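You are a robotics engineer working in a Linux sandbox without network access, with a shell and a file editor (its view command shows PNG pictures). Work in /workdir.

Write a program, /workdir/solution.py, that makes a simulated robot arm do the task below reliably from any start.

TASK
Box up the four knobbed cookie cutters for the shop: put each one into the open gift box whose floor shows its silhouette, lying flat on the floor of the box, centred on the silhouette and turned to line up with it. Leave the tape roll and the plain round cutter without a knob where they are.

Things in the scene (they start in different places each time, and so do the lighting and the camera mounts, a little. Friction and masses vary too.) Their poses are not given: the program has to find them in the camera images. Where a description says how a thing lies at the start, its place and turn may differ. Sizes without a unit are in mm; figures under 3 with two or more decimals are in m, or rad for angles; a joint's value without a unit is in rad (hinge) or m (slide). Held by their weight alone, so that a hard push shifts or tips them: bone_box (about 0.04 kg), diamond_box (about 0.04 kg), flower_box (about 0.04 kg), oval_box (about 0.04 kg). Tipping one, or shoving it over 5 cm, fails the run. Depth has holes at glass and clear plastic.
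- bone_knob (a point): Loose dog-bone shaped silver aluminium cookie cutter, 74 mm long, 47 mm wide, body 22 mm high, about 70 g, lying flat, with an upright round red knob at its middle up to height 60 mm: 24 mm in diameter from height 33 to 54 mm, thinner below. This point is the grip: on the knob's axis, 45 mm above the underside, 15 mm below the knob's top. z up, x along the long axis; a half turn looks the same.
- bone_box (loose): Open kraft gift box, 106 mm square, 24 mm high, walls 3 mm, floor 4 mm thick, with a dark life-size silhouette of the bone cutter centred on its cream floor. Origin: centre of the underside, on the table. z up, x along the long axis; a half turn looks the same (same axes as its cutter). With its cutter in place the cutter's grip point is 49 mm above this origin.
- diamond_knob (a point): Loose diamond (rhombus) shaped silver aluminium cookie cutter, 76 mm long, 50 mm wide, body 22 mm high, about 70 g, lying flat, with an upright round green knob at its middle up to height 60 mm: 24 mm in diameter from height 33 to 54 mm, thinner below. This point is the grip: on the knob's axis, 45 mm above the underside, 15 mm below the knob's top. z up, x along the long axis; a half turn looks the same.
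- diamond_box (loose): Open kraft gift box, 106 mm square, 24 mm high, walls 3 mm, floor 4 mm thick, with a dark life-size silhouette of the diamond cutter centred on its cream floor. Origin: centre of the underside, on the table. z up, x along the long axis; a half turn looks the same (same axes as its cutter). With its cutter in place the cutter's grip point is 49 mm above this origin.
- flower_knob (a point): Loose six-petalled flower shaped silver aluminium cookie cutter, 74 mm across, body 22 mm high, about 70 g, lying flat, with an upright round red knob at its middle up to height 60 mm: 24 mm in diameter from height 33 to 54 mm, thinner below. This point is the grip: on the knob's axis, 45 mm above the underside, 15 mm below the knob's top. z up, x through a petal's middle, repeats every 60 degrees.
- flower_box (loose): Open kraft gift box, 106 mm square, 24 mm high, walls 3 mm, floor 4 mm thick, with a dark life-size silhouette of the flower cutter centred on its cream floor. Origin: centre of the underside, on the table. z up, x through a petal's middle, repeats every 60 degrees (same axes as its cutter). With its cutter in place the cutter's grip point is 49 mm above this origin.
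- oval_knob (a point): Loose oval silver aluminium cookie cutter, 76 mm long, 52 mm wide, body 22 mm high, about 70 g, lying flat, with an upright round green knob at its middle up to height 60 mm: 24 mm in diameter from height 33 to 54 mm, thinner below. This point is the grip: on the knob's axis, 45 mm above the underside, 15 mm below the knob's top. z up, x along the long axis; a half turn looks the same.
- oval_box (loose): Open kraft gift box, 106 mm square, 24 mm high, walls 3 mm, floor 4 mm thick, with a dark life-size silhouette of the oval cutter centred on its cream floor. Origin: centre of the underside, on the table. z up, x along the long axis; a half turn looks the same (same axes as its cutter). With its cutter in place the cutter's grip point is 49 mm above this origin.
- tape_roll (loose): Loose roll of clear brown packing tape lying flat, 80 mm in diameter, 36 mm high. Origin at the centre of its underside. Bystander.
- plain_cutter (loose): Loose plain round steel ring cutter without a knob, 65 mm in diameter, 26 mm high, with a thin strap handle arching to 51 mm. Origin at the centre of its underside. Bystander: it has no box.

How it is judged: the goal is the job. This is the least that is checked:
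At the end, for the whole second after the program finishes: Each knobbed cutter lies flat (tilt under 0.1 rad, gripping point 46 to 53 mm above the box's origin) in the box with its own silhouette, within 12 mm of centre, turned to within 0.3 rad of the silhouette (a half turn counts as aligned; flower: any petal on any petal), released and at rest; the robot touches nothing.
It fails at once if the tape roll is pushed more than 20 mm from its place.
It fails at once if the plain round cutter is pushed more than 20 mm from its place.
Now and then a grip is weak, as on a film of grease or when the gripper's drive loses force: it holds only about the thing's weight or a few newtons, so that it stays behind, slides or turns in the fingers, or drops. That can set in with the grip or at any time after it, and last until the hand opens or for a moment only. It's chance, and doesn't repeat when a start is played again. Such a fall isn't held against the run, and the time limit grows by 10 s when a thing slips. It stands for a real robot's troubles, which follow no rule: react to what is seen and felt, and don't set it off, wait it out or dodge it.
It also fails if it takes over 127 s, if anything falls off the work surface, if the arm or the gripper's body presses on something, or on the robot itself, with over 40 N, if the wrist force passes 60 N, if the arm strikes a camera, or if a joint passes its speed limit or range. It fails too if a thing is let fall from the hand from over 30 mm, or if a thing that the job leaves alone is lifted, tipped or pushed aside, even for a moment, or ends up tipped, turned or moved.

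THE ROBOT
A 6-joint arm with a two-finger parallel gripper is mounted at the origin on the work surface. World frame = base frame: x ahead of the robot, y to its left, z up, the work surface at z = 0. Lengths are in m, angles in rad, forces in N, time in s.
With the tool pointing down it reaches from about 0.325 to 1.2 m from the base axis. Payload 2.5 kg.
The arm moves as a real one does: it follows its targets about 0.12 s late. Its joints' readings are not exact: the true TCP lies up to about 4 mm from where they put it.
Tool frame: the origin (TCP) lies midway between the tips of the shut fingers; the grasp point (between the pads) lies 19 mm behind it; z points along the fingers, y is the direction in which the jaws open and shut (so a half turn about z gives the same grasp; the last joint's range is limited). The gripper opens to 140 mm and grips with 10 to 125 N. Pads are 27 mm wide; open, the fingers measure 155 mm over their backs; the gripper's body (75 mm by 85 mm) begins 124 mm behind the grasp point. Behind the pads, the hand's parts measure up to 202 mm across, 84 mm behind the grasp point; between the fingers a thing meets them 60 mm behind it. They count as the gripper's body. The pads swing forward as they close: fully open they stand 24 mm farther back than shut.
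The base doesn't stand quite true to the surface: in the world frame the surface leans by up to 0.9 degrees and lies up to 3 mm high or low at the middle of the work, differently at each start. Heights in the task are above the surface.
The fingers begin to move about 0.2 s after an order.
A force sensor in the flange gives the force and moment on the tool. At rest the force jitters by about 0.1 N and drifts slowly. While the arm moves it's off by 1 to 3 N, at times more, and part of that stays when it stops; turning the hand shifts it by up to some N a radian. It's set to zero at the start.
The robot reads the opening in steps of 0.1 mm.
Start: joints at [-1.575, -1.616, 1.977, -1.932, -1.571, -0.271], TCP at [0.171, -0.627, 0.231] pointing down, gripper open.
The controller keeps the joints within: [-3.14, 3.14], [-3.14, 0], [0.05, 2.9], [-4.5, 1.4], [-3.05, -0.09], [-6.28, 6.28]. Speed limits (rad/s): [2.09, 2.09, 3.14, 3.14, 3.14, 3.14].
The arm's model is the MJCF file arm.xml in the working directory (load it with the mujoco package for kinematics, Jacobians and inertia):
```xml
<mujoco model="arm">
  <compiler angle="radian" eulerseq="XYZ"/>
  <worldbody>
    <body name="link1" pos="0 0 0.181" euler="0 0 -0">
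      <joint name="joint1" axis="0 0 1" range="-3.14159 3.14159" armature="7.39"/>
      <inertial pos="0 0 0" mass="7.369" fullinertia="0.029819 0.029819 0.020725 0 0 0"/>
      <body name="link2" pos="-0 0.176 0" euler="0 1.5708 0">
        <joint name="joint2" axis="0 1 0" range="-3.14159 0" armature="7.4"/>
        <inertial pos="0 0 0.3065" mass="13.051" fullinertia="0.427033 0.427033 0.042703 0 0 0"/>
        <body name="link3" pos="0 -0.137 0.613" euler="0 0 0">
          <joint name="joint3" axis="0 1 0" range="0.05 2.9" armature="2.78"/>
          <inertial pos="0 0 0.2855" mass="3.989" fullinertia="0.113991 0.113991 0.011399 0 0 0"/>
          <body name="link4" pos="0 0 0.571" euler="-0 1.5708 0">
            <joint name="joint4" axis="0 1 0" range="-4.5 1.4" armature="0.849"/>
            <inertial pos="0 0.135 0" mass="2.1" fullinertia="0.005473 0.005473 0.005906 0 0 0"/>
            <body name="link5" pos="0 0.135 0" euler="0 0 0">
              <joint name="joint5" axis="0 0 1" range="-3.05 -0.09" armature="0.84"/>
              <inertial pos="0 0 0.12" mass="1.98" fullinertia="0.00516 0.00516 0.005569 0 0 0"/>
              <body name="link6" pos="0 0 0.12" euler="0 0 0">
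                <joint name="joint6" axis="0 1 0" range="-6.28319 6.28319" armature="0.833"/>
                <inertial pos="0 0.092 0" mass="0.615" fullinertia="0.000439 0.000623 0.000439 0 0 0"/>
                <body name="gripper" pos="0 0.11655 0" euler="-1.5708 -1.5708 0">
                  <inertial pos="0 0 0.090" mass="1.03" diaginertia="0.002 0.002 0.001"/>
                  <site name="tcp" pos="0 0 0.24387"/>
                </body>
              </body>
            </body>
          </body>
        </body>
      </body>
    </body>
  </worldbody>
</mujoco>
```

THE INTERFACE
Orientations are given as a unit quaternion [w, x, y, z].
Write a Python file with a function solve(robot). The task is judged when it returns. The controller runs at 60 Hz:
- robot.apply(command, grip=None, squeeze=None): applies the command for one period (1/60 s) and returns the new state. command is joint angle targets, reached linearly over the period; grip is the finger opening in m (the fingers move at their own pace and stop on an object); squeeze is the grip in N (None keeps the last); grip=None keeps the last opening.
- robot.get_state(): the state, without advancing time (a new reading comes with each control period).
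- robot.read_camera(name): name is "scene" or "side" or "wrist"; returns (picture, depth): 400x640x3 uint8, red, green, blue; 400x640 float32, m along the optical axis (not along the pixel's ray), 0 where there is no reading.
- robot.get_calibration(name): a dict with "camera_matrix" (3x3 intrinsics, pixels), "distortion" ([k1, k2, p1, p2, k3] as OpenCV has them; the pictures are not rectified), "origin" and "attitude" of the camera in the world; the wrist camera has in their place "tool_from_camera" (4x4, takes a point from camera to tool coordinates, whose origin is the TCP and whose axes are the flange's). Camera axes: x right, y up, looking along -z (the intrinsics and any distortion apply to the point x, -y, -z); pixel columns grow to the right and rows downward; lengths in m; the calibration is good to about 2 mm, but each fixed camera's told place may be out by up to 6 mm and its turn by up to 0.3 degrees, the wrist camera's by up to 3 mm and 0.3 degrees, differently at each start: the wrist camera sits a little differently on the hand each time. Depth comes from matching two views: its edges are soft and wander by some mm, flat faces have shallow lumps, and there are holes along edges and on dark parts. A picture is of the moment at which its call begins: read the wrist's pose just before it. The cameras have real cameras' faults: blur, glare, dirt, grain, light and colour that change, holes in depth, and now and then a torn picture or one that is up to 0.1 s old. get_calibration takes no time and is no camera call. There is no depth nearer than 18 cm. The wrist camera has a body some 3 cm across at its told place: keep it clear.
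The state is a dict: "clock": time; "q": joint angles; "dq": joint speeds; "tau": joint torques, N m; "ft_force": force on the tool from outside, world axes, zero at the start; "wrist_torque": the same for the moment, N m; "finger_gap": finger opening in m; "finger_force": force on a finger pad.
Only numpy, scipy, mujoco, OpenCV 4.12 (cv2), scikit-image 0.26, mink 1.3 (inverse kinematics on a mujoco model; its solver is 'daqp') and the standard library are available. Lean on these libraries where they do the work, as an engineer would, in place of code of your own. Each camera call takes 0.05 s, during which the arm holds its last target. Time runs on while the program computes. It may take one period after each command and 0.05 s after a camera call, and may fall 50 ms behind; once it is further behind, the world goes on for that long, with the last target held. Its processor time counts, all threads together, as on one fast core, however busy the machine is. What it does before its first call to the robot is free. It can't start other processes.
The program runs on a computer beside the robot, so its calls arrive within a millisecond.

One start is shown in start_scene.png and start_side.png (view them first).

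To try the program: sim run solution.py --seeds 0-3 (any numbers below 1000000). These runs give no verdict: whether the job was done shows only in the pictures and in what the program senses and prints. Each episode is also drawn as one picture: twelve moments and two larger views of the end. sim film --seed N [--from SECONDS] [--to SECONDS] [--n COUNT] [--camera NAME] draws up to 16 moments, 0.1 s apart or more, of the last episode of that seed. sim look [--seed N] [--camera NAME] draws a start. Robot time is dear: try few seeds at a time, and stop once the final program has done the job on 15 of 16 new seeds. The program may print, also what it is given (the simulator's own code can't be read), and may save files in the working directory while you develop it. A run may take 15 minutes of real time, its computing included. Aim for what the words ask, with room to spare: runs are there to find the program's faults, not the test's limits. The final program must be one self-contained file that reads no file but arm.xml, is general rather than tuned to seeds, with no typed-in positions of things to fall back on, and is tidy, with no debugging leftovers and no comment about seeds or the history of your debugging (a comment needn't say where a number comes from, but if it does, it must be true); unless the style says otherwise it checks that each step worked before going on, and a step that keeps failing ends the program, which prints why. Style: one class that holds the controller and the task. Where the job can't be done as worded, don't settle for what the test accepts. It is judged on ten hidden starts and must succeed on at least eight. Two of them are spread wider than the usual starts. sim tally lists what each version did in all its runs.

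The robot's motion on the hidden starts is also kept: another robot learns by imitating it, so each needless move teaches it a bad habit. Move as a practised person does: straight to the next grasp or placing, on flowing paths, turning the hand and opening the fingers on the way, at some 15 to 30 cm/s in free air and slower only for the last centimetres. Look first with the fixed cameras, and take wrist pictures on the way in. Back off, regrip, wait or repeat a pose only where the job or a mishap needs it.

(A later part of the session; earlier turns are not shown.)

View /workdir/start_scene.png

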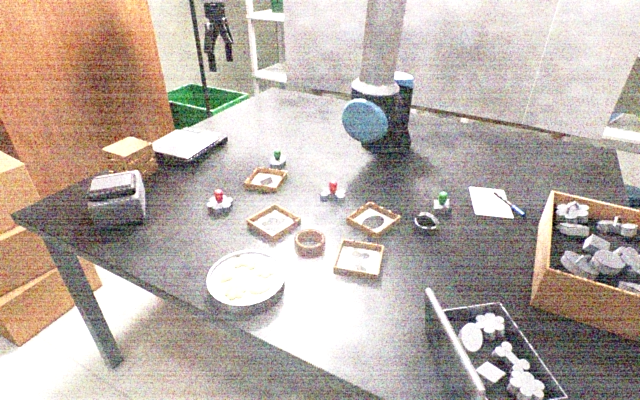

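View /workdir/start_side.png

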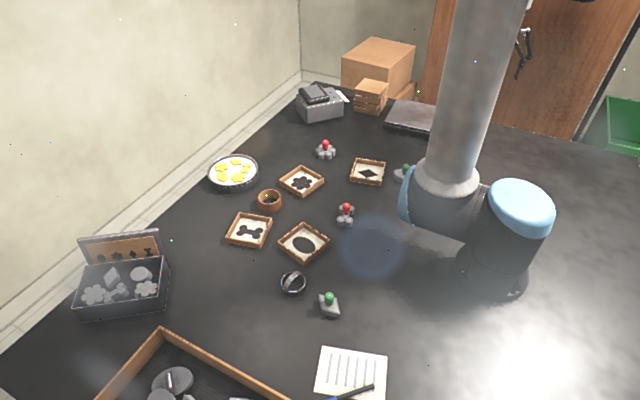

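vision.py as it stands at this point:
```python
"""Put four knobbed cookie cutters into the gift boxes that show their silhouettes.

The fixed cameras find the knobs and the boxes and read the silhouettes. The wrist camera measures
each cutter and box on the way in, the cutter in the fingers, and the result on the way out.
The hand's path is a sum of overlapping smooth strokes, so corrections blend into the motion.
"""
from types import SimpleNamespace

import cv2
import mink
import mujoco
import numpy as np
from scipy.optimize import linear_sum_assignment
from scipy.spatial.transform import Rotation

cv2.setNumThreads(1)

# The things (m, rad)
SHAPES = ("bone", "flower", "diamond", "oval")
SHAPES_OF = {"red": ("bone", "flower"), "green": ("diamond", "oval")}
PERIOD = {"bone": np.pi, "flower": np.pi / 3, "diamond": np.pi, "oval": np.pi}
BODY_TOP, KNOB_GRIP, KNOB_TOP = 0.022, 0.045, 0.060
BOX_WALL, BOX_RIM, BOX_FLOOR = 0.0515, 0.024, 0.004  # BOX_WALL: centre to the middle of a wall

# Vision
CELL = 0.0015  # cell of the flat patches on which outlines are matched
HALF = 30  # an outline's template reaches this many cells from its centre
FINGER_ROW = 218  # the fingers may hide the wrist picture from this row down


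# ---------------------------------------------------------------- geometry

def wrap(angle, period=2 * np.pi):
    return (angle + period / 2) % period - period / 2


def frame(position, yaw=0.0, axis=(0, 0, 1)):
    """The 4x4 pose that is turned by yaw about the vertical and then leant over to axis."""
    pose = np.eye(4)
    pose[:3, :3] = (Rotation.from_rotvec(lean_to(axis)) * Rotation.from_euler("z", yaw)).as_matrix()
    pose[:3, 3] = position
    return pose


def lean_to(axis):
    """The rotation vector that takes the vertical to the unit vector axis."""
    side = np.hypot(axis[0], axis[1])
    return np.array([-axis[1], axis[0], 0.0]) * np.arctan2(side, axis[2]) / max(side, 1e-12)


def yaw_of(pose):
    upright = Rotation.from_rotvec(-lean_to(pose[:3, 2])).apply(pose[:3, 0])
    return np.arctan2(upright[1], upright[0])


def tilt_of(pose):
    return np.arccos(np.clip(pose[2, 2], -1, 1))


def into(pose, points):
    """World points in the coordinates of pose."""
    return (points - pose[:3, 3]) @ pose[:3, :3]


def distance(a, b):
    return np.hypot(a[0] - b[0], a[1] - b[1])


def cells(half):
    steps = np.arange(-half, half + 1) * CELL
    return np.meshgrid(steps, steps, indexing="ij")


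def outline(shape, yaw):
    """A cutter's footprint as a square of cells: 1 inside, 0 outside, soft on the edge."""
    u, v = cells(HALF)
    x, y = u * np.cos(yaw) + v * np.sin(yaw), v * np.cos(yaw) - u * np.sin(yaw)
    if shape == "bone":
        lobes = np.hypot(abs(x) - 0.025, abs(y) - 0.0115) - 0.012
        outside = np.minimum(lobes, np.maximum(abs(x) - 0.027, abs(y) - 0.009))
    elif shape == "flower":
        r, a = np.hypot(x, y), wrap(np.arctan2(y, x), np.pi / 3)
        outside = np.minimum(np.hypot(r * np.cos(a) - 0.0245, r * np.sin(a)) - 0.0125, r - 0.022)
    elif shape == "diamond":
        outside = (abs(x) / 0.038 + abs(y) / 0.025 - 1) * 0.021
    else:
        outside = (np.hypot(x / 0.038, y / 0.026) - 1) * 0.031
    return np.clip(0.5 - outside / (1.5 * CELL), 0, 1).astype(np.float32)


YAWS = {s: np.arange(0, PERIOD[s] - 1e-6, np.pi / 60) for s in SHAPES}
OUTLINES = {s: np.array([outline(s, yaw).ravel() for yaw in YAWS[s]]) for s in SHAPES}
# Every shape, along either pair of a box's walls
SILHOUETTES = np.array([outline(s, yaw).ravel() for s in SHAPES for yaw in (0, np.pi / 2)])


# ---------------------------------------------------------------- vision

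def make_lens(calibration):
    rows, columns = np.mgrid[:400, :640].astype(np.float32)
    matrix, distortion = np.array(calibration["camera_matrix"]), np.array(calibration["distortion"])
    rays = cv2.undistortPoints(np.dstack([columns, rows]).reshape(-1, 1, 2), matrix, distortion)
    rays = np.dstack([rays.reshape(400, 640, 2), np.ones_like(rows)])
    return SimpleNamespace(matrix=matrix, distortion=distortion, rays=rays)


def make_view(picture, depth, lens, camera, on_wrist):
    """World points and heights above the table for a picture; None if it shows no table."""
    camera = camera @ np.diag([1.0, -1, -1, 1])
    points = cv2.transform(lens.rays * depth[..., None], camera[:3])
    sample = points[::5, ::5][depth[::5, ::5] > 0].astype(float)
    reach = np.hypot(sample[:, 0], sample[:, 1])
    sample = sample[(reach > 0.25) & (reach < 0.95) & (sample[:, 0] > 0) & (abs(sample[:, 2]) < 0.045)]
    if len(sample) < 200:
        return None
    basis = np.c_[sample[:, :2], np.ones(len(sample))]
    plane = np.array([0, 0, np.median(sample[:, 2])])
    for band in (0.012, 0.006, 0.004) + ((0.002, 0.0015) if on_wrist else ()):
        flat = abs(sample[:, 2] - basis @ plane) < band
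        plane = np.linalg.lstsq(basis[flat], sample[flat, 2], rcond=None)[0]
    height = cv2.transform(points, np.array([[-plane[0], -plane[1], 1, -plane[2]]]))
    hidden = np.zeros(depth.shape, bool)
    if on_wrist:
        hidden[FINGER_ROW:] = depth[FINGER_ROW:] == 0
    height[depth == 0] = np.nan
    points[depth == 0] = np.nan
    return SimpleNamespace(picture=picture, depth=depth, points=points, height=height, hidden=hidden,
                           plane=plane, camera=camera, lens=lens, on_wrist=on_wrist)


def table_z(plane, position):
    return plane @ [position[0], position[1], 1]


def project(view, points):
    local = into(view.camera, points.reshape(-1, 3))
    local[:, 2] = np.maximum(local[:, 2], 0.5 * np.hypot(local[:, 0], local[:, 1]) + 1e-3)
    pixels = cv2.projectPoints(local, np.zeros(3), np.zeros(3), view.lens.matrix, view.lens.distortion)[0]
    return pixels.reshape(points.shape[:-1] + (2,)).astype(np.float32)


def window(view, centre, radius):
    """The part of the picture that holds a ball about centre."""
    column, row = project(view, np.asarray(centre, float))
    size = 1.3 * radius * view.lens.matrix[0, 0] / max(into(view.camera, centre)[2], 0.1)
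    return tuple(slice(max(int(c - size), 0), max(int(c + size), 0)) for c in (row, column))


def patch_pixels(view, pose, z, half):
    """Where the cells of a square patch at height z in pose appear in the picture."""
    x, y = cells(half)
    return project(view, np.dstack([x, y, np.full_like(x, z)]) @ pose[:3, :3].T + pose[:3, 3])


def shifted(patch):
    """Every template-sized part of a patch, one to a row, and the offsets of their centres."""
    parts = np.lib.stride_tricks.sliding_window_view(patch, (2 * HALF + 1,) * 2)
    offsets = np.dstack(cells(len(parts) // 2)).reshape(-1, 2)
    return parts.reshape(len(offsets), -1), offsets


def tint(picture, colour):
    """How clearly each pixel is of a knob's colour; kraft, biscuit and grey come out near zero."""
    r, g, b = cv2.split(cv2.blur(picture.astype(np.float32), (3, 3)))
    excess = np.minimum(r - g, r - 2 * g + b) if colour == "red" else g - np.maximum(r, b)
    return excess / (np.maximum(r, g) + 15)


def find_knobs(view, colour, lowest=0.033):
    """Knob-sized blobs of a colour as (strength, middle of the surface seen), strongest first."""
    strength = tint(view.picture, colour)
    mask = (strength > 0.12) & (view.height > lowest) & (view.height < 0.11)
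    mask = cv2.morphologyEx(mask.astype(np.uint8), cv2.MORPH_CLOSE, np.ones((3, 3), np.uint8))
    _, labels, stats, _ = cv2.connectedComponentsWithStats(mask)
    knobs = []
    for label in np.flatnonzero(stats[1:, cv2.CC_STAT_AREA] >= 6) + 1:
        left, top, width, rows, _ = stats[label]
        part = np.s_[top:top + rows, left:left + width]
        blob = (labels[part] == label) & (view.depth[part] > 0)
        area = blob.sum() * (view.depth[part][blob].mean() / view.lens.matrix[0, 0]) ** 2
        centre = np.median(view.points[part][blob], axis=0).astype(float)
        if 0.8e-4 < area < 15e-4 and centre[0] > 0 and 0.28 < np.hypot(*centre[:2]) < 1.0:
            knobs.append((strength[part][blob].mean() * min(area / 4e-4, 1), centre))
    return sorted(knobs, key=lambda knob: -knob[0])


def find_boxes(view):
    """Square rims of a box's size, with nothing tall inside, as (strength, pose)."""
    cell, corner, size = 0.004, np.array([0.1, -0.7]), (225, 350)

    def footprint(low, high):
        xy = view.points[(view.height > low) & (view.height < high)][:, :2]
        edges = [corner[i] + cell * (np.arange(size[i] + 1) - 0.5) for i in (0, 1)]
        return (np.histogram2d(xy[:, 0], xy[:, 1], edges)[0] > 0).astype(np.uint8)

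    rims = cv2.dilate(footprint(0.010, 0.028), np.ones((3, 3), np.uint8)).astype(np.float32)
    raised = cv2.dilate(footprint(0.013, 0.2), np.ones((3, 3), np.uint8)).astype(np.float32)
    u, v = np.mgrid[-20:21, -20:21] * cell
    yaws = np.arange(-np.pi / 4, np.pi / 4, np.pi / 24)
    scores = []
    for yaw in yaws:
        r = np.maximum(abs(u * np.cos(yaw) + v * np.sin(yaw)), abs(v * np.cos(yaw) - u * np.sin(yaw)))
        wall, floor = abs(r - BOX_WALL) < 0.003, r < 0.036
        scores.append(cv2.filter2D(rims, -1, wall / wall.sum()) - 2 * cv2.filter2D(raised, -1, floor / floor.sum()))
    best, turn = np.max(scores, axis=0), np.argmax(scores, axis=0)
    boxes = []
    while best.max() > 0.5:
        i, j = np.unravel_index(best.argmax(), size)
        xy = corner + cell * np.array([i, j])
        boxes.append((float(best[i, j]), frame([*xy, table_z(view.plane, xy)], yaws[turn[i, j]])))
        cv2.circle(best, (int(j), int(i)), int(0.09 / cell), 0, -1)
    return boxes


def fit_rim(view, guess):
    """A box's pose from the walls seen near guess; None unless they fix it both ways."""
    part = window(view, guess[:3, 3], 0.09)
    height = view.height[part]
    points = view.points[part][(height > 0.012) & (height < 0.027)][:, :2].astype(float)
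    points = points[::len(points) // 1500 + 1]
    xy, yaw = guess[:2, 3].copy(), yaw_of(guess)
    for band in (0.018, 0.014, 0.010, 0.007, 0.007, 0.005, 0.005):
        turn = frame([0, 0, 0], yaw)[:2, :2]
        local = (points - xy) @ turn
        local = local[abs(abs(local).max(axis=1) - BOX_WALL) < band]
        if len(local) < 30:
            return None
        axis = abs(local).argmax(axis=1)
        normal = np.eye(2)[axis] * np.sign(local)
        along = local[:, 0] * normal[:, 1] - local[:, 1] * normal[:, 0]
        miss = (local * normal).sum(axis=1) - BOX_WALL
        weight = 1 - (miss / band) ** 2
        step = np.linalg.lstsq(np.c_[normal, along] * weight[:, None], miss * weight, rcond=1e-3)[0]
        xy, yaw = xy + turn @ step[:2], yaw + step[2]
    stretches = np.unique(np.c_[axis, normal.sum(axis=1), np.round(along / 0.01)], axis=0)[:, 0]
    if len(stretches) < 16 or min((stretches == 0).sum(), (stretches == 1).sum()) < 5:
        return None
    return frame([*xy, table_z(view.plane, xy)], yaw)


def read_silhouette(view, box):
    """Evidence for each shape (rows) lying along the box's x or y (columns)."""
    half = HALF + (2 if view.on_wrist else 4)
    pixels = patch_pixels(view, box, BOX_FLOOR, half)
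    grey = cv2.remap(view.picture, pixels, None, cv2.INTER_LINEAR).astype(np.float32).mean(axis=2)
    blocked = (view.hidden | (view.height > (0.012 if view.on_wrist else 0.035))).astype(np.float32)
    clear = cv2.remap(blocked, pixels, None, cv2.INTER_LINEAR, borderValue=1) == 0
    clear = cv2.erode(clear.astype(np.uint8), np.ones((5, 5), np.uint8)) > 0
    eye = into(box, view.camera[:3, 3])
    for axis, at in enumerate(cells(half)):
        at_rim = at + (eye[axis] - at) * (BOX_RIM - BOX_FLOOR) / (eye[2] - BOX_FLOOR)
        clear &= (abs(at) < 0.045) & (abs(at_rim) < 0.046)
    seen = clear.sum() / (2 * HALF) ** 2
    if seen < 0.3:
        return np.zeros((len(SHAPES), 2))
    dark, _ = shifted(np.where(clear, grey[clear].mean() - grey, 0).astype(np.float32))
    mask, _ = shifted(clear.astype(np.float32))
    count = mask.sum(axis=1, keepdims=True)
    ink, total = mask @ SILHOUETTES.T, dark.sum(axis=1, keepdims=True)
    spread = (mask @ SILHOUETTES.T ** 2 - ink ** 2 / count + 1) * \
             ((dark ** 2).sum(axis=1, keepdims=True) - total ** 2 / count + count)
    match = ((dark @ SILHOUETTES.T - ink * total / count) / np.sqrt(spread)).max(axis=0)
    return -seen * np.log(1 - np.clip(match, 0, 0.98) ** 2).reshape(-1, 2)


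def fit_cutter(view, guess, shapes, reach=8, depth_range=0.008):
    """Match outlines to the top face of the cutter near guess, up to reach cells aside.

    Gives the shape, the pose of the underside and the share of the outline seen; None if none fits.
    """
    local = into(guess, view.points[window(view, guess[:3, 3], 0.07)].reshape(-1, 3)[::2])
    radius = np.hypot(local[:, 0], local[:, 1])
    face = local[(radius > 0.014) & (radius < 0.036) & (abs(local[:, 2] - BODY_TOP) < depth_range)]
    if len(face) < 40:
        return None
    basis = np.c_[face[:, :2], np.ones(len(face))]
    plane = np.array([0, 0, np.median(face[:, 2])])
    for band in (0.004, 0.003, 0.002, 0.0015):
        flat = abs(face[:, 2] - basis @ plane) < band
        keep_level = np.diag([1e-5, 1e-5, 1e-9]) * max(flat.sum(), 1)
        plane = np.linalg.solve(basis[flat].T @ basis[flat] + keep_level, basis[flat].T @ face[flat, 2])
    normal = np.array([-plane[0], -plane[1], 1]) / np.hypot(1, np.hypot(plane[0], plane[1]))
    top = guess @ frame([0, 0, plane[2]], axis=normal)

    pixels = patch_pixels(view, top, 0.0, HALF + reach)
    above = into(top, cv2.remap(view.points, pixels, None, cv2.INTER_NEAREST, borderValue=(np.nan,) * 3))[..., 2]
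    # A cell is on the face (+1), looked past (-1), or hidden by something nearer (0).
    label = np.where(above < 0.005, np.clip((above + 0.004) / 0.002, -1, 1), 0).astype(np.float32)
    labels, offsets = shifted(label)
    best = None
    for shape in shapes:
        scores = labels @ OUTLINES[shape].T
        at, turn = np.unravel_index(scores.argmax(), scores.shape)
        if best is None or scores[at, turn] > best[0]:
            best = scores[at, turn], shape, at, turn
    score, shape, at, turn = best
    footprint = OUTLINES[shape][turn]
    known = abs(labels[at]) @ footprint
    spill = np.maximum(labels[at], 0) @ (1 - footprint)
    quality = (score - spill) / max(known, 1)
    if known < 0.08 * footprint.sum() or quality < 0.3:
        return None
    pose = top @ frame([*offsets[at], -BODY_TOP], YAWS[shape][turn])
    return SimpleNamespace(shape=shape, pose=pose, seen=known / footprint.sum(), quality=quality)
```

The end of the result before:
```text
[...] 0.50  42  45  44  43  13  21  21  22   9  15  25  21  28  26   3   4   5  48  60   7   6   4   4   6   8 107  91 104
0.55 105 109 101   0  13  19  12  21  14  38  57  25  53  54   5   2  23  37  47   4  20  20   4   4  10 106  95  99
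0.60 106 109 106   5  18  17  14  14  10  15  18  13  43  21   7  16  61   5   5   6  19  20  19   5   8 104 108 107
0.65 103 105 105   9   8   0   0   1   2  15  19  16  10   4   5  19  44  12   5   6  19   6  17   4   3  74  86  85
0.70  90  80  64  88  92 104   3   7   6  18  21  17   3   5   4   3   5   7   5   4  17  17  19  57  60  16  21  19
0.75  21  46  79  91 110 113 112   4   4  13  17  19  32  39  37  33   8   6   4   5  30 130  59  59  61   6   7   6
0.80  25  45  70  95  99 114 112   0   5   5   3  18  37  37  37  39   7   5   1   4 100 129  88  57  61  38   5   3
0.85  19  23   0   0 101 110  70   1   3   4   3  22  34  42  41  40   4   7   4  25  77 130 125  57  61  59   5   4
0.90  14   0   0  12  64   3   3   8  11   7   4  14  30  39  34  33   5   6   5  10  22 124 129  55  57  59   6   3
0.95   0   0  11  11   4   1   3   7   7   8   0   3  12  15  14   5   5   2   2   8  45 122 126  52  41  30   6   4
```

```bash
cd /workdir; python - <<'E'
s=open('vision.py').read()
s=s.replace('''# Vision
''','''# The hand (m, s, N)
DT = 1 / 60
OPENING, SQUEEZE = 0.060, 35.0
EMPTY_GAP = 0.017  # fingers closer than this hold no knob
TIP_DEPTH = 0.014  # how far the fingertips reach past the knob's grip point
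HOVER = 0.125  # fingertips above the table while travelling empty
CARRY = 0.085  # cutter's underside above the table while travelling
SPEED, ACCELERATION = 0.27, 0.65
CREEP = 0.02  # speed at which a cutter meets the floor
TURN_RADIUS = 0.19  # a turn of 1 rad takes as long as a move of this length
NEAREST_REACH = 0.36
TOUCH_FORCE, BUMP_FORCE = 4.0, 14.0
DOWN = np.diag([1.0, -1, -1, 1])  # from an upright frame to the tool's or a camera's, and back
TRIES = 5

# Vision
''')
s=s.replace("camera @ np.diag([1.0, -1, -1, 1])","camera @ DOWN")
s=s.replace('''    points = points[::len(points) // 1500 + 1]
    xy, yaw = guess[:2, 3].copy(), yaw_of(guess)
''','''    xy, yaw = guess[:2, 3].copy(), yaw_of(guess)
    points = points[np.linalg.norm(points - xy, axis=1) > 0.041]  # leave out a cutter in the box
    points = points[::len(points) // 1500 + 1]
''')
s=s.replace('''def find_boxes(view):''','''def stands_alone(view, knob):
    """Whether a blob is a peak of a knob's height rather than a part of something bigger."""
    part = window(view, knob, 0.06)
    radius, height = np.linalg.norm(view.points[part][..., :2] - knob[:2], axis=2), view.height[part]
    peak, around = height[radius < 0.015], height[(radius > 0.024) & (radius < 0.045)]
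    return 0.042 < peak.max(initial=0) < 0.072 and (around > 0.036).sum() < 0.2 * len(around)


def find_boxes(view):''')
s=s.replace("while best.max() > 0.5:","while best.max() > 0.6:")
open('vision.py','w').write(s)
E
cat > control.py <<'E'


def fit_leaning_cutter(view, knob, shapes):
    """Fit a cutter that may lie askew: try the directions in which a top face shows below the knob."""
    near = view.points[window(view, knob, 0.08)][::2, ::2].reshape(-1, 3) - knob
    near = near[(np.linalg.norm(near, axis=1) < 0.06) & (near[:, 2] + knob[2] > table_z(view.plane, knob) + 0.008)]
    leans = np.mgrid[-12:13, -12:13, 0:1].reshape(3, -1).T * 0.1
    axes = Rotation.from_rotvec(leans[np.linalg.norm(leans, axis=1) <= 1.2]).apply([0, 0, 1])
    drops, votes = np.arange(0.020, 0.042, 0.002), []
    for axis in axes:
        counts = np.histogram(-near @ axis, drops)[0]
        counts = counts[1:] + counts[:-1]
        votes.append((counts.max(), drops[counts.argmax() + 1]))
    best = np.argmax([count for count, _ in votes])
    guess = frame(knob - axes[best] * (votes[best][1] + BODY_TOP), axis=axes[best])
    first = fit_cutter(view, guess, shapes, reach=10)
    return first and fit_cutter(view, first.pose, shapes, reach=3)


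def merge(sightings, count):
    """Pool (strength, position, ...) sightings of the same things; the count strongest groups."""
    groups = []
    for sighting in sorted(sightings, key=lambda s: -s[0]):
        group = next((g for g in groups if distance(g[0][1], sighting[1]) < 0.035), None)
        if group is None:
            groups.append([sighting])
        else:
            group.append(sighting)
    return sorted(groups, key=lambda g: -sum(s[0] for s in g))[:count]


# ---------------------------------------------------------------- controller and task

class CutterPacker:
    """Moves the arm and packs the cutters.

    A hand pose is the vector (x, y, z, yaw, lean about x, lean about y). The commanded pose is
    self.anchor plus the progress of the strokes under way.
    """

    def __init__(self, robot):
        model = mujoco.MjModel.from_xml_path("arm.xml")
        self.commanded, self.measured = mink.Configuration(model), mink.Configuration(model)
        self.ik_task = mink.FrameTask("tcp", "site", position_cost=1.0, orientation_cost=0.5, lm_damping=1e-3)
        self.ik_limits = [mink.ConfigurationLimit(model),
                          mink.VelocityLimit(model, {f"joint{i}": 1.6 if i < 3 else 2.4 for i in range(1, 7)})]
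        self.robot = robot
        self.calibration = {name: robot.get_calibration(name) for name in ("scene", "side", "wrist")}
        self.lens = {name: make_lens(calibration) for name, calibration in self.calibration.items()}
        self.state = robot.get_state()
        self.commanded.update(self.state["q"])
        self.anchor, self.strokes, self.time = self.vector(self.hand(), 0.0), [], 0.0
        self.grip, self.holding = OPENING, False
        self.forces = [np.array(self.state["ft_force"])]
        self.cutters, self.boxes, self.plane, self.clutter = [], [], None, None

    def say(self, text):
        print(f"[{self.state['clock']:5.1f} s] {text}")

    # ------------------------------------------------------------ motion

    def hand(self):
        """The measured pose of the hand: at the fingertips, z pointing back up the fingers."""
        self.measured.update(self.state["q"])
        return self.measured.get_transform_frame_to_world("tcp", "site").as_matrix() @ DOWN

    @staticmethod
    def vector(pose, near_yaw):
        yaw = near_yaw + wrap(yaw_of(pose) - near_yaw)
        return np.array([*pose[:3, 3], yaw, *lean_to(pose[:3, 2])[:2]])

    def path(self, time):
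        """The commanded pose at a time: each stroke speeds up and slows down along a cosine."""
        pose = self.anchor.copy()
        for start, duration, ramp, change in self.strokes:
            up, down = np.clip([time - start, time - start - duration + ramp], 0, ramp)
            cruise = np.clip(time - start, ramp, duration) - ramp
            eased = (up - down - ramp / np.pi * (np.sin(np.pi * up / ramp) - np.sin(np.pi * down / ramp))) / 2
            pose += change * (eased + cruise) / (duration - ramp)
        return pose

    def goal(self):
        return self.anchor + sum(change for *_, change in self.strokes)

    def time_left(self):
        return max((start + duration - self.time for start, duration, *_ in self.strokes), default=0.0)

    def stroke(self, change, speed=SPEED, delay=0.0, at_least=0.25):
        """Add a stroke to the path; returns its duration."""
        change = np.r_[change, np.zeros(6 - len(change))]
        length = max(np.linalg.norm(change[:3]), TURN_RADIUS * np.linalg.norm(change[3:]))
        ramp = max(min(speed / ACCELERATION, np.sqrt(length / ACCELERATION)), 0.125)
        duration = max(length / speed + ramp, 2 * ramp, at_least)
        self.strokes.append((self.time + delay, duration, ramp, change))
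        return duration

    def travel(self, pose):
        """Head for a hand pose (vector) on a straight line, bowed where that would graze the base."""
        start = self.goal()
        duration = self.stroke(pose - start)
        line = np.linspace(start[:2], pose[:2], 21)
        reach = np.linalg.norm(line, axis=1)
        shortfall = min(NEAREST_REACH, reach[0], reach[-1]) - reach.min()
        if shortfall > 0.002:
            bow = np.r_[1.2 * shortfall * line[reach.argmin()] / reach.min(), np.zeros(4)]
            self.strokes += [(self.time + delay, duration / 2, duration / 4, change)
                             for delay, change in ((0, bow), (duration / 2, -bow))]

    def brake(self, ramp=0.25):
        """Give up the strokes under way and come smoothly to rest."""
        pose = self.path(self.time)
        change = (pose - self.path(self.time - DT)) / DT * ramp
        self.anchor, self.strokes = pose - change / 2, [(self.time - ramp, 2 * ramp, ramp, change)]

    def halt(self):
        """Stop where the arm really is, so that its lag doesn't press on."""
        self.anchor, self.strokes = self.vector(self.hand(), self.goal()[3]), []

    def tick(self):
        self.time += DT
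        while self.strokes and self.strokes[0][0] + self.strokes[0][1] <= self.time:
            self.anchor = self.anchor + self.strokes.pop(0)[3]
        pose = self.path(self.time)
        target = frame(pose[:3], pose[3], Rotation.from_rotvec([*pose[4:], 0]).apply([0, 0, 1]))
        self.ik_task.set_target(mink.SE3.from_matrix(target @ DOWN))
        velocity = mink.solve_ik(self.commanded, [self.ik_task], DT, "daqp", damping=1e-8, limits=self.ik_limits)
        self.commanded.integrate_inplace(velocity, DT)
        self.state = self.robot.apply(self.commanded.q, grip=self.grip, squeeze=SQUEEZE)
        self.forces = self.forces[-23:] + [np.array(self.state["ft_force"])]

    def push(self):
        """How much the force on the hand has just changed; slow drift and jitter drop out."""
        return np.mean(self.forces[-2:], axis=0) - np.median(self.forces[:16], axis=0)

    def follow(self, until=None, left=0.0, touch=False):
        """Run the path until a condition holds or little of it is left.

        Returns None, or what cut it short: "lost" (the cutter), "bump" or "touch".
        """
        while not (until and until()) and self.time_left() > left:
            self.tick()
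            if self.holding and self.state["finger_gap"] < EMPTY_GAP:
                self.brake()
                return "lost"
            push = self.push()
            if touch and push[2] > TOUCH_FORCE:
                self.halt()
                return "touch"
            if self.time > 0.5 and (push[2] > BUMP_FORCE or np.linalg.norm(push) > 1.6 * BUMP_FORCE):
                self.halt()
                return "bump"
        return None

    def wait(self, until, timeout):
        for _ in range(round(timeout / DT)):
            if until():
                return True
            self.tick()
        return False

    def settle(self):
        self.wait(lambda: self.time_left() <= 0 and abs(self.state["dq"]).max() < 0.02, self.time_left() + 0.6)

    def height(self, position):
        return position[2] - table_z(self.plane, position)

    def rise_to(self, height):
        """Back out along the fingers until the fingertips are at least this high."""
        goal, axis = self.goal(), self.hand()[:3, 2]
        if self.height(goal) < height:
            self.stroke(axis / axis[2] * (height - self.height(goal)))

    # ------------------------------------------------------------ looking

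    def look(self, name):
        """A view from a camera; None if the picture is of no use."""
        calibration = self.calibration[name]
        self.state = self.robot.get_state()
        if name == "wrist":
            camera = self.hand() @ DOWN @ np.array(calibration["tool_from_camera"])
        else:
            camera = frame(calibration["origin"])
            camera[:3, :3] = Rotation.from_quat(calibration["attitude"], scalar_first=True).as_matrix()
        return make_view(*self.robot.read_camera(name), self.lens[name], camera, name == "wrist")

    def look_over(self, position, height=0.16):
        """Stop with a place in full view of the wrist camera, just ahead of the fingers."""
        self.rise_to(HOVER)
        self.follow(left=0.25)
        yaw = self.easy_yaw(position)
        xy = position[:2] - 0.045 * np.array([np.cos(yaw), np.sin(yaw)])
        xy *= max(1, NEAREST_REACH / np.linalg.norm(xy))
        self.travel(np.array([*xy, table_z(self.plane, xy) + height, yaw, 0, 0]))
        self.follow()
        self.settle()
        return self.look("wrist")

    def survey(self):
        """Find the cutters and boxes with the fixed cameras; search with the wrist only if some are missing."""
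        views, knobs, boxes = [], {colour: [] for colour in SHAPES_OF}, []
        for bearing in ("fixed", "fixed", -0.7, 0.0, 0.7):
            if bearing == "fixed":
                new = [self.look("scene"), self.look("side")]
            elif views:
                new = [self.look_over(0.55 * np.array([np.cos(bearing), np.sin(bearing)]), 0.28)]
            for view in filter(None, new):
                views.append(view)
                for colour in knobs:
                    knobs[colour] += [k for k in find_knobs(view, colour) if k[0] > 0.08 and stands_alone(view, k[1])]
                for strength, guess in find_boxes(view):
                    pose = fit_rim(view, guess)
                    if pose is not None:
                        evidence = read_silhouette(view, pose)
                        if strength > 0.78 or evidence.max() > 0.5:
                            boxes.append((strength + evidence.max(), pose[:3, 3], pose, evidence))
                self.plane = np.mean([v.plane for v in views], axis=0)
            cutters = [(colour, group) for colour in knobs for group in merge(knobs[colour], 2)]
            if len(cutters) == len(merge(boxes, 4)) == 4:
                break
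        else:
            raise RuntimeError("can't find four knobbed cutters and four boxes")

        for colour, group in cutters:
            xy = np.mean([knob[:2] for _, knob in group], axis=0)
            self.cutters.append(SimpleNamespace(colour=colour, shape=None, boxed=False, tries=0, in_hand=None,
                                                pose=frame([*xy, table_z(self.plane, xy)])))
        for group in merge(boxes, 4):
            yaw, xy = yaw_of(group[0][2]), np.mean([s[1][:2] for s in group], axis=0)
            evidence = sum(e if abs(wrap(yaw_of(p) - yaw, np.pi)) < np.pi / 4 else e[:, ::-1] for _, _, p, e in group)
            self.boxes.append(SimpleNamespace(pose=frame([*xy, table_z(self.plane, xy)], yaw), evidence=evidence))
        clutter = np.vstack([np.c_[v.points[tall][:, :2], v.height[tall]]
                             for v in views for tall in [(v.height > 0.027) & (v.height < 0.15)]])
        for cutter in self.cutters:
            clutter = clutter[np.linalg.norm(clutter[:, :2] - cutter.pose[:2, 3], axis=1) > 0.036]
        self.clutter = clutter

    def box_for(self, shape):
        """The box that best goes with a shape, its silhouette's turn in it, and the lead of that reading."""
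        evidence, row = np.array([box.evidence for box in self.boxes]), SHAPES.index(shape)

        def best_pairing():
            scores = evidence.max(axis=2).T
            rows, columns = linear_sum_assignment(scores, maximize=True)
            return columns[row], scores[rows, columns].sum()

        index, total = best_pairing()
        turn = evidence[index, row].argmax()
        evidence[index, row, turn] = -100
        return self.boxes[index], turn * np.pi / 2, total - best_pairing()[1]

    def seat(self, shape):
        """The pose in which a cutter lies on its silhouette."""
        box, turn, _ = self.box_for(shape)
        return box.pose @ frame([0, 0, BOX_FLOOR], turn)

    def measure_box(self, view, box, read=False):
        pose = view and fit_rim(view, box.pose)
        if pose is None:
            return False
        box.pose = pose
        if read and all(distance(c.pose[:3, 3], pose[:3, 3]) > 0.07 for c in self.cutters):
            box.evidence = box.evidence + read_silhouette(view, pose)
        return True

    def make_sure_of_boxes(self, colour):
        """Have a close look at a box only if the pictures so far leave its silhouette in doubt."""
        for shape in SHAPES_OF[colour]:
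            for attempt in range(TRIES + 1):
                box, _, lead = self.box_for(shape)
                if lead > 0.3:
                    break
                if attempt == TRIES:
                    raise RuntimeError(f"can't make out the {shape} silhouette")
                self.say(f"having a closer look for the {shape} silhouette")
                self.measure_box(self.look_over(box.pose[:3, 3] + [0, 0.04 * attempt * (-1) ** attempt, 0]), box, True)

    def shapes_open_to(self, cutter):
        taken = [other.shape for other in self.cutters if other is not cutter]
        return [shape for shape in SHAPES_OF[cutter.colour] if shape not in taken]

    def measure_cutter(self, view, cutter):
        """Refine a cutter's pose from a wrist view; returns whether it was seen well."""
        fit = view and fit_cutter(view, cutter.pose, SHAPES_OF[cutter.colour], reach=10)
        return self.accept(fit, cutter)

    def accept(self, fit, cutter):
        if not fit or fit.quality < 0.72 or fit.seen < 0.3 or fit.shape not in self.shapes_open_to(cutter):
            return False
        cutter.shape, cutter.pose = fit.shape, fit.pose
        return True

    def knob_of(self, view, cutter):
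        """The knob in a view that is nearest to where the cutter was and isn't the other one's."""
        others = [c.pose @ [0, 0, KNOB_GRIP, 1] for c in self.cutters if c is not cutter and c.colour == cutter.colour]
        knobs = [knob for strength, knob in (find_knobs(view, cutter.colour, 0.012) if view else [])
                 if strength > 0.1 and distance(knob, cutter.pose[:3, 3]) < 0.25
                 and all(distance(knob, other) > 0.03 for other in others)]
        return min(knobs, key=lambda knob: distance(knob, cutter.pose[:3, 3]), default=None)

    def find_again(self, cutter):
        """Find a cutter that isn't where it was thought to be: from here if possible, else from above it."""
        self.grip, self.holding = OPENING, False
        self.rise_to(HOVER - 0.015)
        self.settle()
        self.wait(lambda: self.state["finger_gap"] > OPENING - 0.004, 1.0)
        view = self.look("wrist")
        for attempt in range(TRIES):
            knob = self.knob_of(view, cutter)
            if knob is not None and self.accept(fit_leaning_cutter(view, knob, self.shapes_open_to(cutter)), cutter):
                self.say(f"found the {cutter.shape} cutter, leaning {tilt_of(cutter.pose):.2f} rad")
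                for box in self.boxes:
                    self.measure_box(view, box)
                return
            for name in ("scene", "side") if attempt else ():
                knob = self.knob_of(self.look(name), cutter) if knob is None else knob
            view = self.look_over(cutter.pose[:3, 3] if knob is None else knob, 0.15 + 0.02 * attempt)
        raise RuntimeError(f"can't find the {cutter.shape or cutter.colour} cutter in a pose that can be gripped")

    def measure_in_hand(self, view, cutter):
        """Check the cutter in the fingers and note it if it has slid or turned; returns whether it is there."""
        if view is None:
            return True
        hand = view.camera @ DOWN @ np.linalg.inv(self.calibration["wrist"]["tool_from_camera"]) @ DOWN
        expected = hand @ cutter.in_hand
        fit = fit_cutter(view, expected, [cutter.shape], reach=2, depth_range=0.03)
        if fit:
            moved = np.linalg.inv(expected) @ fit.pose
            self.say(f"DBG hand {moved[:3,3].round(4)} {wrap(yaw_of(moved), PERIOD[cutter.shape]):.2f} tilt {tilt_of(moved):.2f} seen {fit.seen:.2f} q {fit.quality:.2f}")
        else:
            self.say("DBG hand none")
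        return True

    def is_seated(self, cutter):
        error = np.linalg.inv(self.seat(cutter.shape)) @ cutter.pose
        aside, turn = np.hypot(*error[:2, 3]), wrap(yaw_of(error), PERIOD[cutter.shape])
        self.say(f"DBG seat {cutter.shape} {error[:3,3].round(4)} {turn:.2f} {tilt_of(error):.2f}")
        return aside < 0.007 and abs(turn) < 0.18 and abs(error[2, 3]) < 0.003 and tilt_of(error) < 0.07

    # ------------------------------------------------------------ the task

    def easy_yaw(self, position):
        """The hand's yaw at a place if the wrist stays as it is, within a comfortable range."""
        goal = self.goal()
        return np.arctan2(position[1], position[0]) + np.clip(goal[3] - np.arctan2(goal[1], goal[0]), -2.0, 2.0)

    def finger_room(self, cutter, yaw):
        """The least distance between the open fingers at a cutter's knob and anything else."""
        knobs = [[*c.pose[:2, 3], KNOB_TOP] for c in self.cutters if c is not cutter]
        points = np.vstack([self.clutter, knobs])
        local = into(frame([*cutter.pose[:2, 3], 0], yaw), points)
        half_width = OPENING / 2 + np.interp(local[:, 2], [0.07, 0.13], [0.01, 0.055])
        return np.hypot(np.maximum(abs(local[:, 0]) - 0.018, 0), np.maximum(abs(local[:, 1]) - half_width, 0)).min()

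    def grasp_yaw(self, cutter):
        """A round knob can be gripped from any side: turn the wrist only as far as the neighbours demand."""
        easy = self.easy_yaw(cutter.pose[:3, 3])
        return max(easy + np.arange(-6, 7) * np.pi / 12,
                   key=lambda yaw: min(self.finger_room(cutter, yaw), 0.015) - 0.004 * abs(yaw - easy))

    def grasp(self, cutter, yaw, back=0.0):
        """The hand pose (vector) that grips a cutter's knob, or stands back from that along the fingers."""
        axis = cutter.pose[:3, 2] if tilt_of(cutter.pose) > 0.1 else np.array([0, 0, 1.0])
        grip = (cutter.pose @ [0, 0, KNOB_GRIP, 1])[:3]
        return np.array([*(grip + (back - TIP_DEPTH) * axis), yaw, *lean_to(axis)[:2]])

    def reach(self, cutter):
        """Bring the open fingers round the knob, measuring the cutter on the way down."""
        yaw, over_knob = self.grasp_yaw(cutter), KNOB_TOP - KNOB_GRIP + TIP_DEPTH + 0.012
        self.travel(self.grasp(cutter, yaw, HOVER - KNOB_GRIP + TIP_DEPTH))
        if self.follow(left=0.28):
            return False
        duration = self.stroke(self.grasp(cutter, yaw, over_knob) - self.goal())
        if self.follow(left=duration / 2):
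            return False
        view = self.look("wrist")
        if not self.measure_cutter(view, cutter):
            return False
        for box in self.boxes:
            self.measure_box(view, box, read=True)
        if self.is_seated(cutter):
            cutter.boxed = True
            return True
        correction = self.grasp(cutter, yaw, over_knob) - self.goal()
        self.say(f"DBG corr {correction.round(4)}")
        self.stroke(correction)
        if np.linalg.norm(correction * [1, 1, 1, 0, 0.05, 0.05]) > 0.012:
            self.follow(left=0.15)
        self.stroke(self.grasp(cutter, yaw) - self.goal())
        return self.follow(left=0.12) is None

    def take(self, cutter):
        """Close on the knob and lift; returns whether the cutter came along."""
        self.grip = 0.0
        self.wait(lambda: self.state["finger_gap"] < 0.03 and self.state["finger_force"] > 0.6 * SQUEEZE, 0.8)
        if not EMPTY_GAP < self.state["finger_gap"] < 0.03:
            return False
        self.holding = True
        cutter.in_hand = np.linalg.inv(self.hand()) @ cutter.pose
        cutter.in_hand[1, 3] = 0  # the jaws centre the knob
        self.stroke([0, 0, max(CARRY - self.height(cutter.pose[:3, 3]), 0.055)])
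        start = self.hand()[2, 3]
        if self.follow(lambda: self.hand()[2, 3] > start + 0.028):
            return False
        return self.measure_in_hand(self.look("wrist"), cutter)

    def placing(self, cutter, above):
        """The hand pose (vector) with the least turn that holds the cutter above its silhouette."""
        seat, period, yaw = self.seat(cutter.shape), PERIOD[cutter.shape], self.goal()[3]
        poses = [self.vector(seat @ frame([0, 0, above], turn) @ np.linalg.inv(cutter.in_hand), yaw)
                 for turn in np.arange(0, 2 * np.pi - 1e-6, period)]
        bearing = np.arctan2(seat[1, 3], seat[0, 3])
        pose = min(poses, key=lambda p: abs(p[3] - yaw) + 0.15 * abs(p[3] - bearing))
        if np.linalg.norm(pose[4:]) < 0.1:  # a lean this small is the table's or the camera's
            pose[4:] = 0
        return pose

    def deliver(self, cutter):
        """Carry the cutter to its box and lower it to the floor; returns whether it got there."""
        over_rim, over_floor = BOX_RIM - BOX_FLOOR + 0.014, 0.005
        self.travel(self.placing(cutter, CARRY - BOX_FLOOR))
        if self.follow(left=0.28):
            return False
        duration = self.stroke(self.placing(cutter, over_rim) - self.goal())
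        if self.follow(left=duration / 2):
            return False
        view = self.look("wrist")
        if not self.measure_in_hand(view, cutter):
            return False
        ok = self.measure_box(view, self.box_for(cutter.shape)[0])
        correction = self.placing(cutter, over_rim) - self.goal()
        self.say(f"DBG box {ok} {correction.round(4)}")
        self.stroke(correction)
        if np.linalg.norm(correction * [1, 1, 1, 0.04, 0.04, 0.04]) > 0.008 and self.follow(left=0.1):
            return False
        duration = self.stroke(self.placing(cutter, over_floor) - self.goal())
        self.stroke([0, 0, -over_floor - 0.004], CREEP, delay=duration - 0.15)
        event = self.follow(lambda: self.time_left() < 0.55) or self.follow(touch=True)
        self.say(f"DBG end {event} {(self.hand() @ cutter.in_hand)[2,3] - self.seat(cutter.shape)[2,3]:.4f}")
        return event != "lost"

    def release(self, cutter):
        """Let go, and check on the way up how the cutter lies."""
        self.grip, self.holding = OPENING, False
        if not self.wait(lambda: self.state["finger_gap"] > 0.034, 2.0):
            raise RuntimeError("the fingers don't open")
        cutter.pose = self.hand() @ cutter.in_hand
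        self.rise_to(HOVER)
        self.follow(lambda: self.height(self.hand()[:3, 3]) > 0.078)
        view = self.look("wrist")
        self.measure_box(view, self.box_for(cutter.shape)[0])
        if not self.measure_cutter(view, cutter):
            return False
        cutter.boxed = self.is_seated(cutter)
        return True

    def pack(self, cutter):
        """One try at a cutter; returns whether it is known afterwards how the cutter lies."""
        self.make_sure_of_boxes(cutter.colour)
        if not self.reach(cutter):
            self.say("the cutter isn't where it was expected")
            return False
        if cutter.boxed:
            self.rise_to(HOVER)
            self.follow(left=0.25)
            return True
        if not self.take(cutter):
            self.say(f"the {cutter.shape} cutter stayed behind")
            return False
        if not self.deliver(cutter):
            self.say(f"lost the {cutter.shape} cutter on the way")
            cutter.pose = self.hand() @ cutter.in_hand
            return False
        return self.release(cutter)

    def run(self):
        self.survey()
        while loose := [cutter for cutter in self.cutters if not cutter.boxed]:
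            cutter = min(loose, key=lambda c: distance(c.pose[:3, 3], self.goal()))
            cutter.tries += 1
            if cutter.tries > TRIES:
                raise RuntimeError(f"the {cutter.shape or cutter.colour} cutter isn't in its box after {TRIES} tries")
            if not self.pack(cutter):
                self.find_again(cutter)
                cutter.boxed = self.is_seated(cutter)
            if cutter.boxed:
                self.say(f"the {cutter.shape} cutter is in its box")
        self.settle()


def solve(robot):
    packer = CutterPacker(robot)
    try:
        packer.run()
    except RuntimeError as reason:
        packer.say(f"giving up: {reason}")
E
cat > logwrap.py <<'E'


_solve = solve
def solve(robot):
    import pickle, time, traceback
    class W:
        def __init__(s): s.log=[]; s.shots=[]; s.cal={}
        def apply(s,c,grip=None,squeeze=None):
            st=robot.apply(c,grip=grip,squeeze=squeeze); s.log.append((np.array(c),grip,st)); return st
        def get_state(s): return robot.get_state()
        def get_calibration(s,n): s.cal[n]=robot.get_calibration(n); return s.cal[n]
        def read_camera(s,n):
            st=robot.get_state(); r=robot.read_camera(n); s.shots.append((n,st,*r)); return r
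    w=W()
    try: _solve(w)
    except Exception: print(traceback.format_exc())
    for n in ('scene','side'): w.read_camera(n)
    f='data/r_%d.pkl'%(time.time_ns()//1000000%10**8); print(f)
    pickle.dump(dict(log=w.log,shots=w.shots,cal=w.cal),open(f,'wb'))
E
cat > build.sh <<'E'
cat vision.py control.py > solution.py; cat solution.py logwrap.py > dev.py
E
sh build.sh; sim run dev.py --seeds 0-0
```

```text
seed 0: ran (30.31 s, 0.46 s of it while the program computed)
  peaks (forces smoothed over 0.04 s; joint_speed as a share of its limit): {'wrist_N': 24.47, 'joint_speed': 0.52}
  printed:
    [  3.0 s] DBG seat diamond [-0.0144  0.1748 -0.0021] 1.03 0.02
    [  3.0 s] DBG corr [ 0.0042 -0.0018  0.0012  0.     -0.      0.    ]
    [  4.2 s] DBG hand [ 0.0002 -0.0009  0.0002] 0.00 tilt 0.03 seen 0.35 q 0.90
    [  5.4 s] DBG hand [ 0.0003 -0.0007  0.0003] 0.00 tilt 0.04 seen 0.36 q 0.90
    [  5.4 s] DBG box True [ 0.0004 -0.0016  0.0007 -0.0013  0.      0.    ]
    [  6.1 s] DBG end touch -0.0002
    [  6.9 s] DBG seat diamond [ 0.0019 -0.0008 -0.0003] 0.00 0.03
    [  6.9 s] the diamond cutter is in its box
    [  9.0 s] DBG seat bone [-0.1141  0.0824 -0.0025] -1.03 0.02
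    [  9.0 s] DBG corr [ 0.0017 -0.0004  0.0008  0.     -0.      0.    ]
    [  9.8 s] the bone cutter stayed behind
    [ 10.6 s] found the bone cutter, leaning 0.02 rad
    [ 10.6 s] DBG seat bone [-0.1142  0.0825 -0.0027] -1.02 0.02
    [ 11.1 s] DBG seat bone [-0.1142  0.0828 -0.0025] -1.02 0.02
    [ 11.1 s] DBG corr [ 0.     -0.0001  0.      0.     -0.      0.    ]
    [ 12.3 s] DBG hand [-0.0001 -0.0015 -0.0002] 0.00 tilt 0.00 seen 0.44 q 0.88
    [ 13.5 s] DBG hand [-0.0002 -0.0015 -0.0003] 0.00 tilt 0.01 seen 0.44 q 0.88
    [ 13.5 s] DBG box True [-0.0002 -0.0022  0.0006  0.0093  0.      0.    ]
    [ 14.2 s] DBG end touch 0.0001
    [ 15.0 s] DBG seat bone [-0.003   0.0013 -0.0002] 0.00 0.01
    [ 15.0 s] the bone cutter is in its box
    [ 17.0 s] DBG seat flower [-0.1575  0.1188 -0.0021] 0.40 0.01
    [ 17.0 s] DBG corr [-0.0013 -0.0001 -0.0001  0.     -0.      0.    ]
    [ 17.8 s] the flower cutter stayed behind
    [ 18.7 s] found the flower cutter, leaning 0.01 rad
    [ 18.7 s] DBG seat flower [-0.158   0.1192 -0.002 ] 0.40 0.01
    [ 19.1 s] DBG seat flower [-0.1586  0.1186 -0.0021] 0.40 0.01
    [ 19.1 s] DBG corr [-0.     -0.     -0.0001  0.     -0.      0.    ]
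    [ 20.3 s] DBG hand [-0.0001  0.0015 -0.0001] 0.00 tilt 0.00 seen 0.45 q 0.92
    [ 21.5 s] DBG hand [ 0.      0.0016 -0.0002] 0.00 tilt 0.00 seen 0.45 q 0.92
    [ 21.5 s] DBG box True [ 0.0004 -0.0014  0.0007  0.0122  0.      0.    ]
    [ 22.3 s] DBG end touch -0.0001
    [ 23.0 s] DBG seat flower [-0.0028  0.0012 -0.0002] 0.00 0.01
    [ 23.0 s] the flower cutter is in its box
    [ 24.6 s] DBG seat oval [-0.0297  0.1793 -0.0021] 0.79 0.01
    [ 24.6 s] DBG corr [-0.0029  0.0013 -0.0006  0.     -0.      0.    ]
    [ 25.8 s] DBG hand [ 0.0029  0.0001 -0.0001] 0.10 tilt 0.00 seen 0.44 q 0.95
    [ 26.9 s] DBG hand [ 0.003   0.0001 -0.0001] 0.10 tilt 0.01 seen 0.43 q 0.95
    [ 26.9 s] DBG box True [-0.0005 -0.0004  0.0007  0.0056  0.      0.    ]
    [ 27.7 s] DBG end touch -0.0001
    [ 28.4 s] DBG seat oval [ 0.0003  0.0019 -0.0001] -0.04 0.01
    [ 28.4 s] the oval cutter is in its box
    data/r_18105707.pkl
seed 0 drawn, picture: /workdir/pics/film_14_0.png
1 run
```

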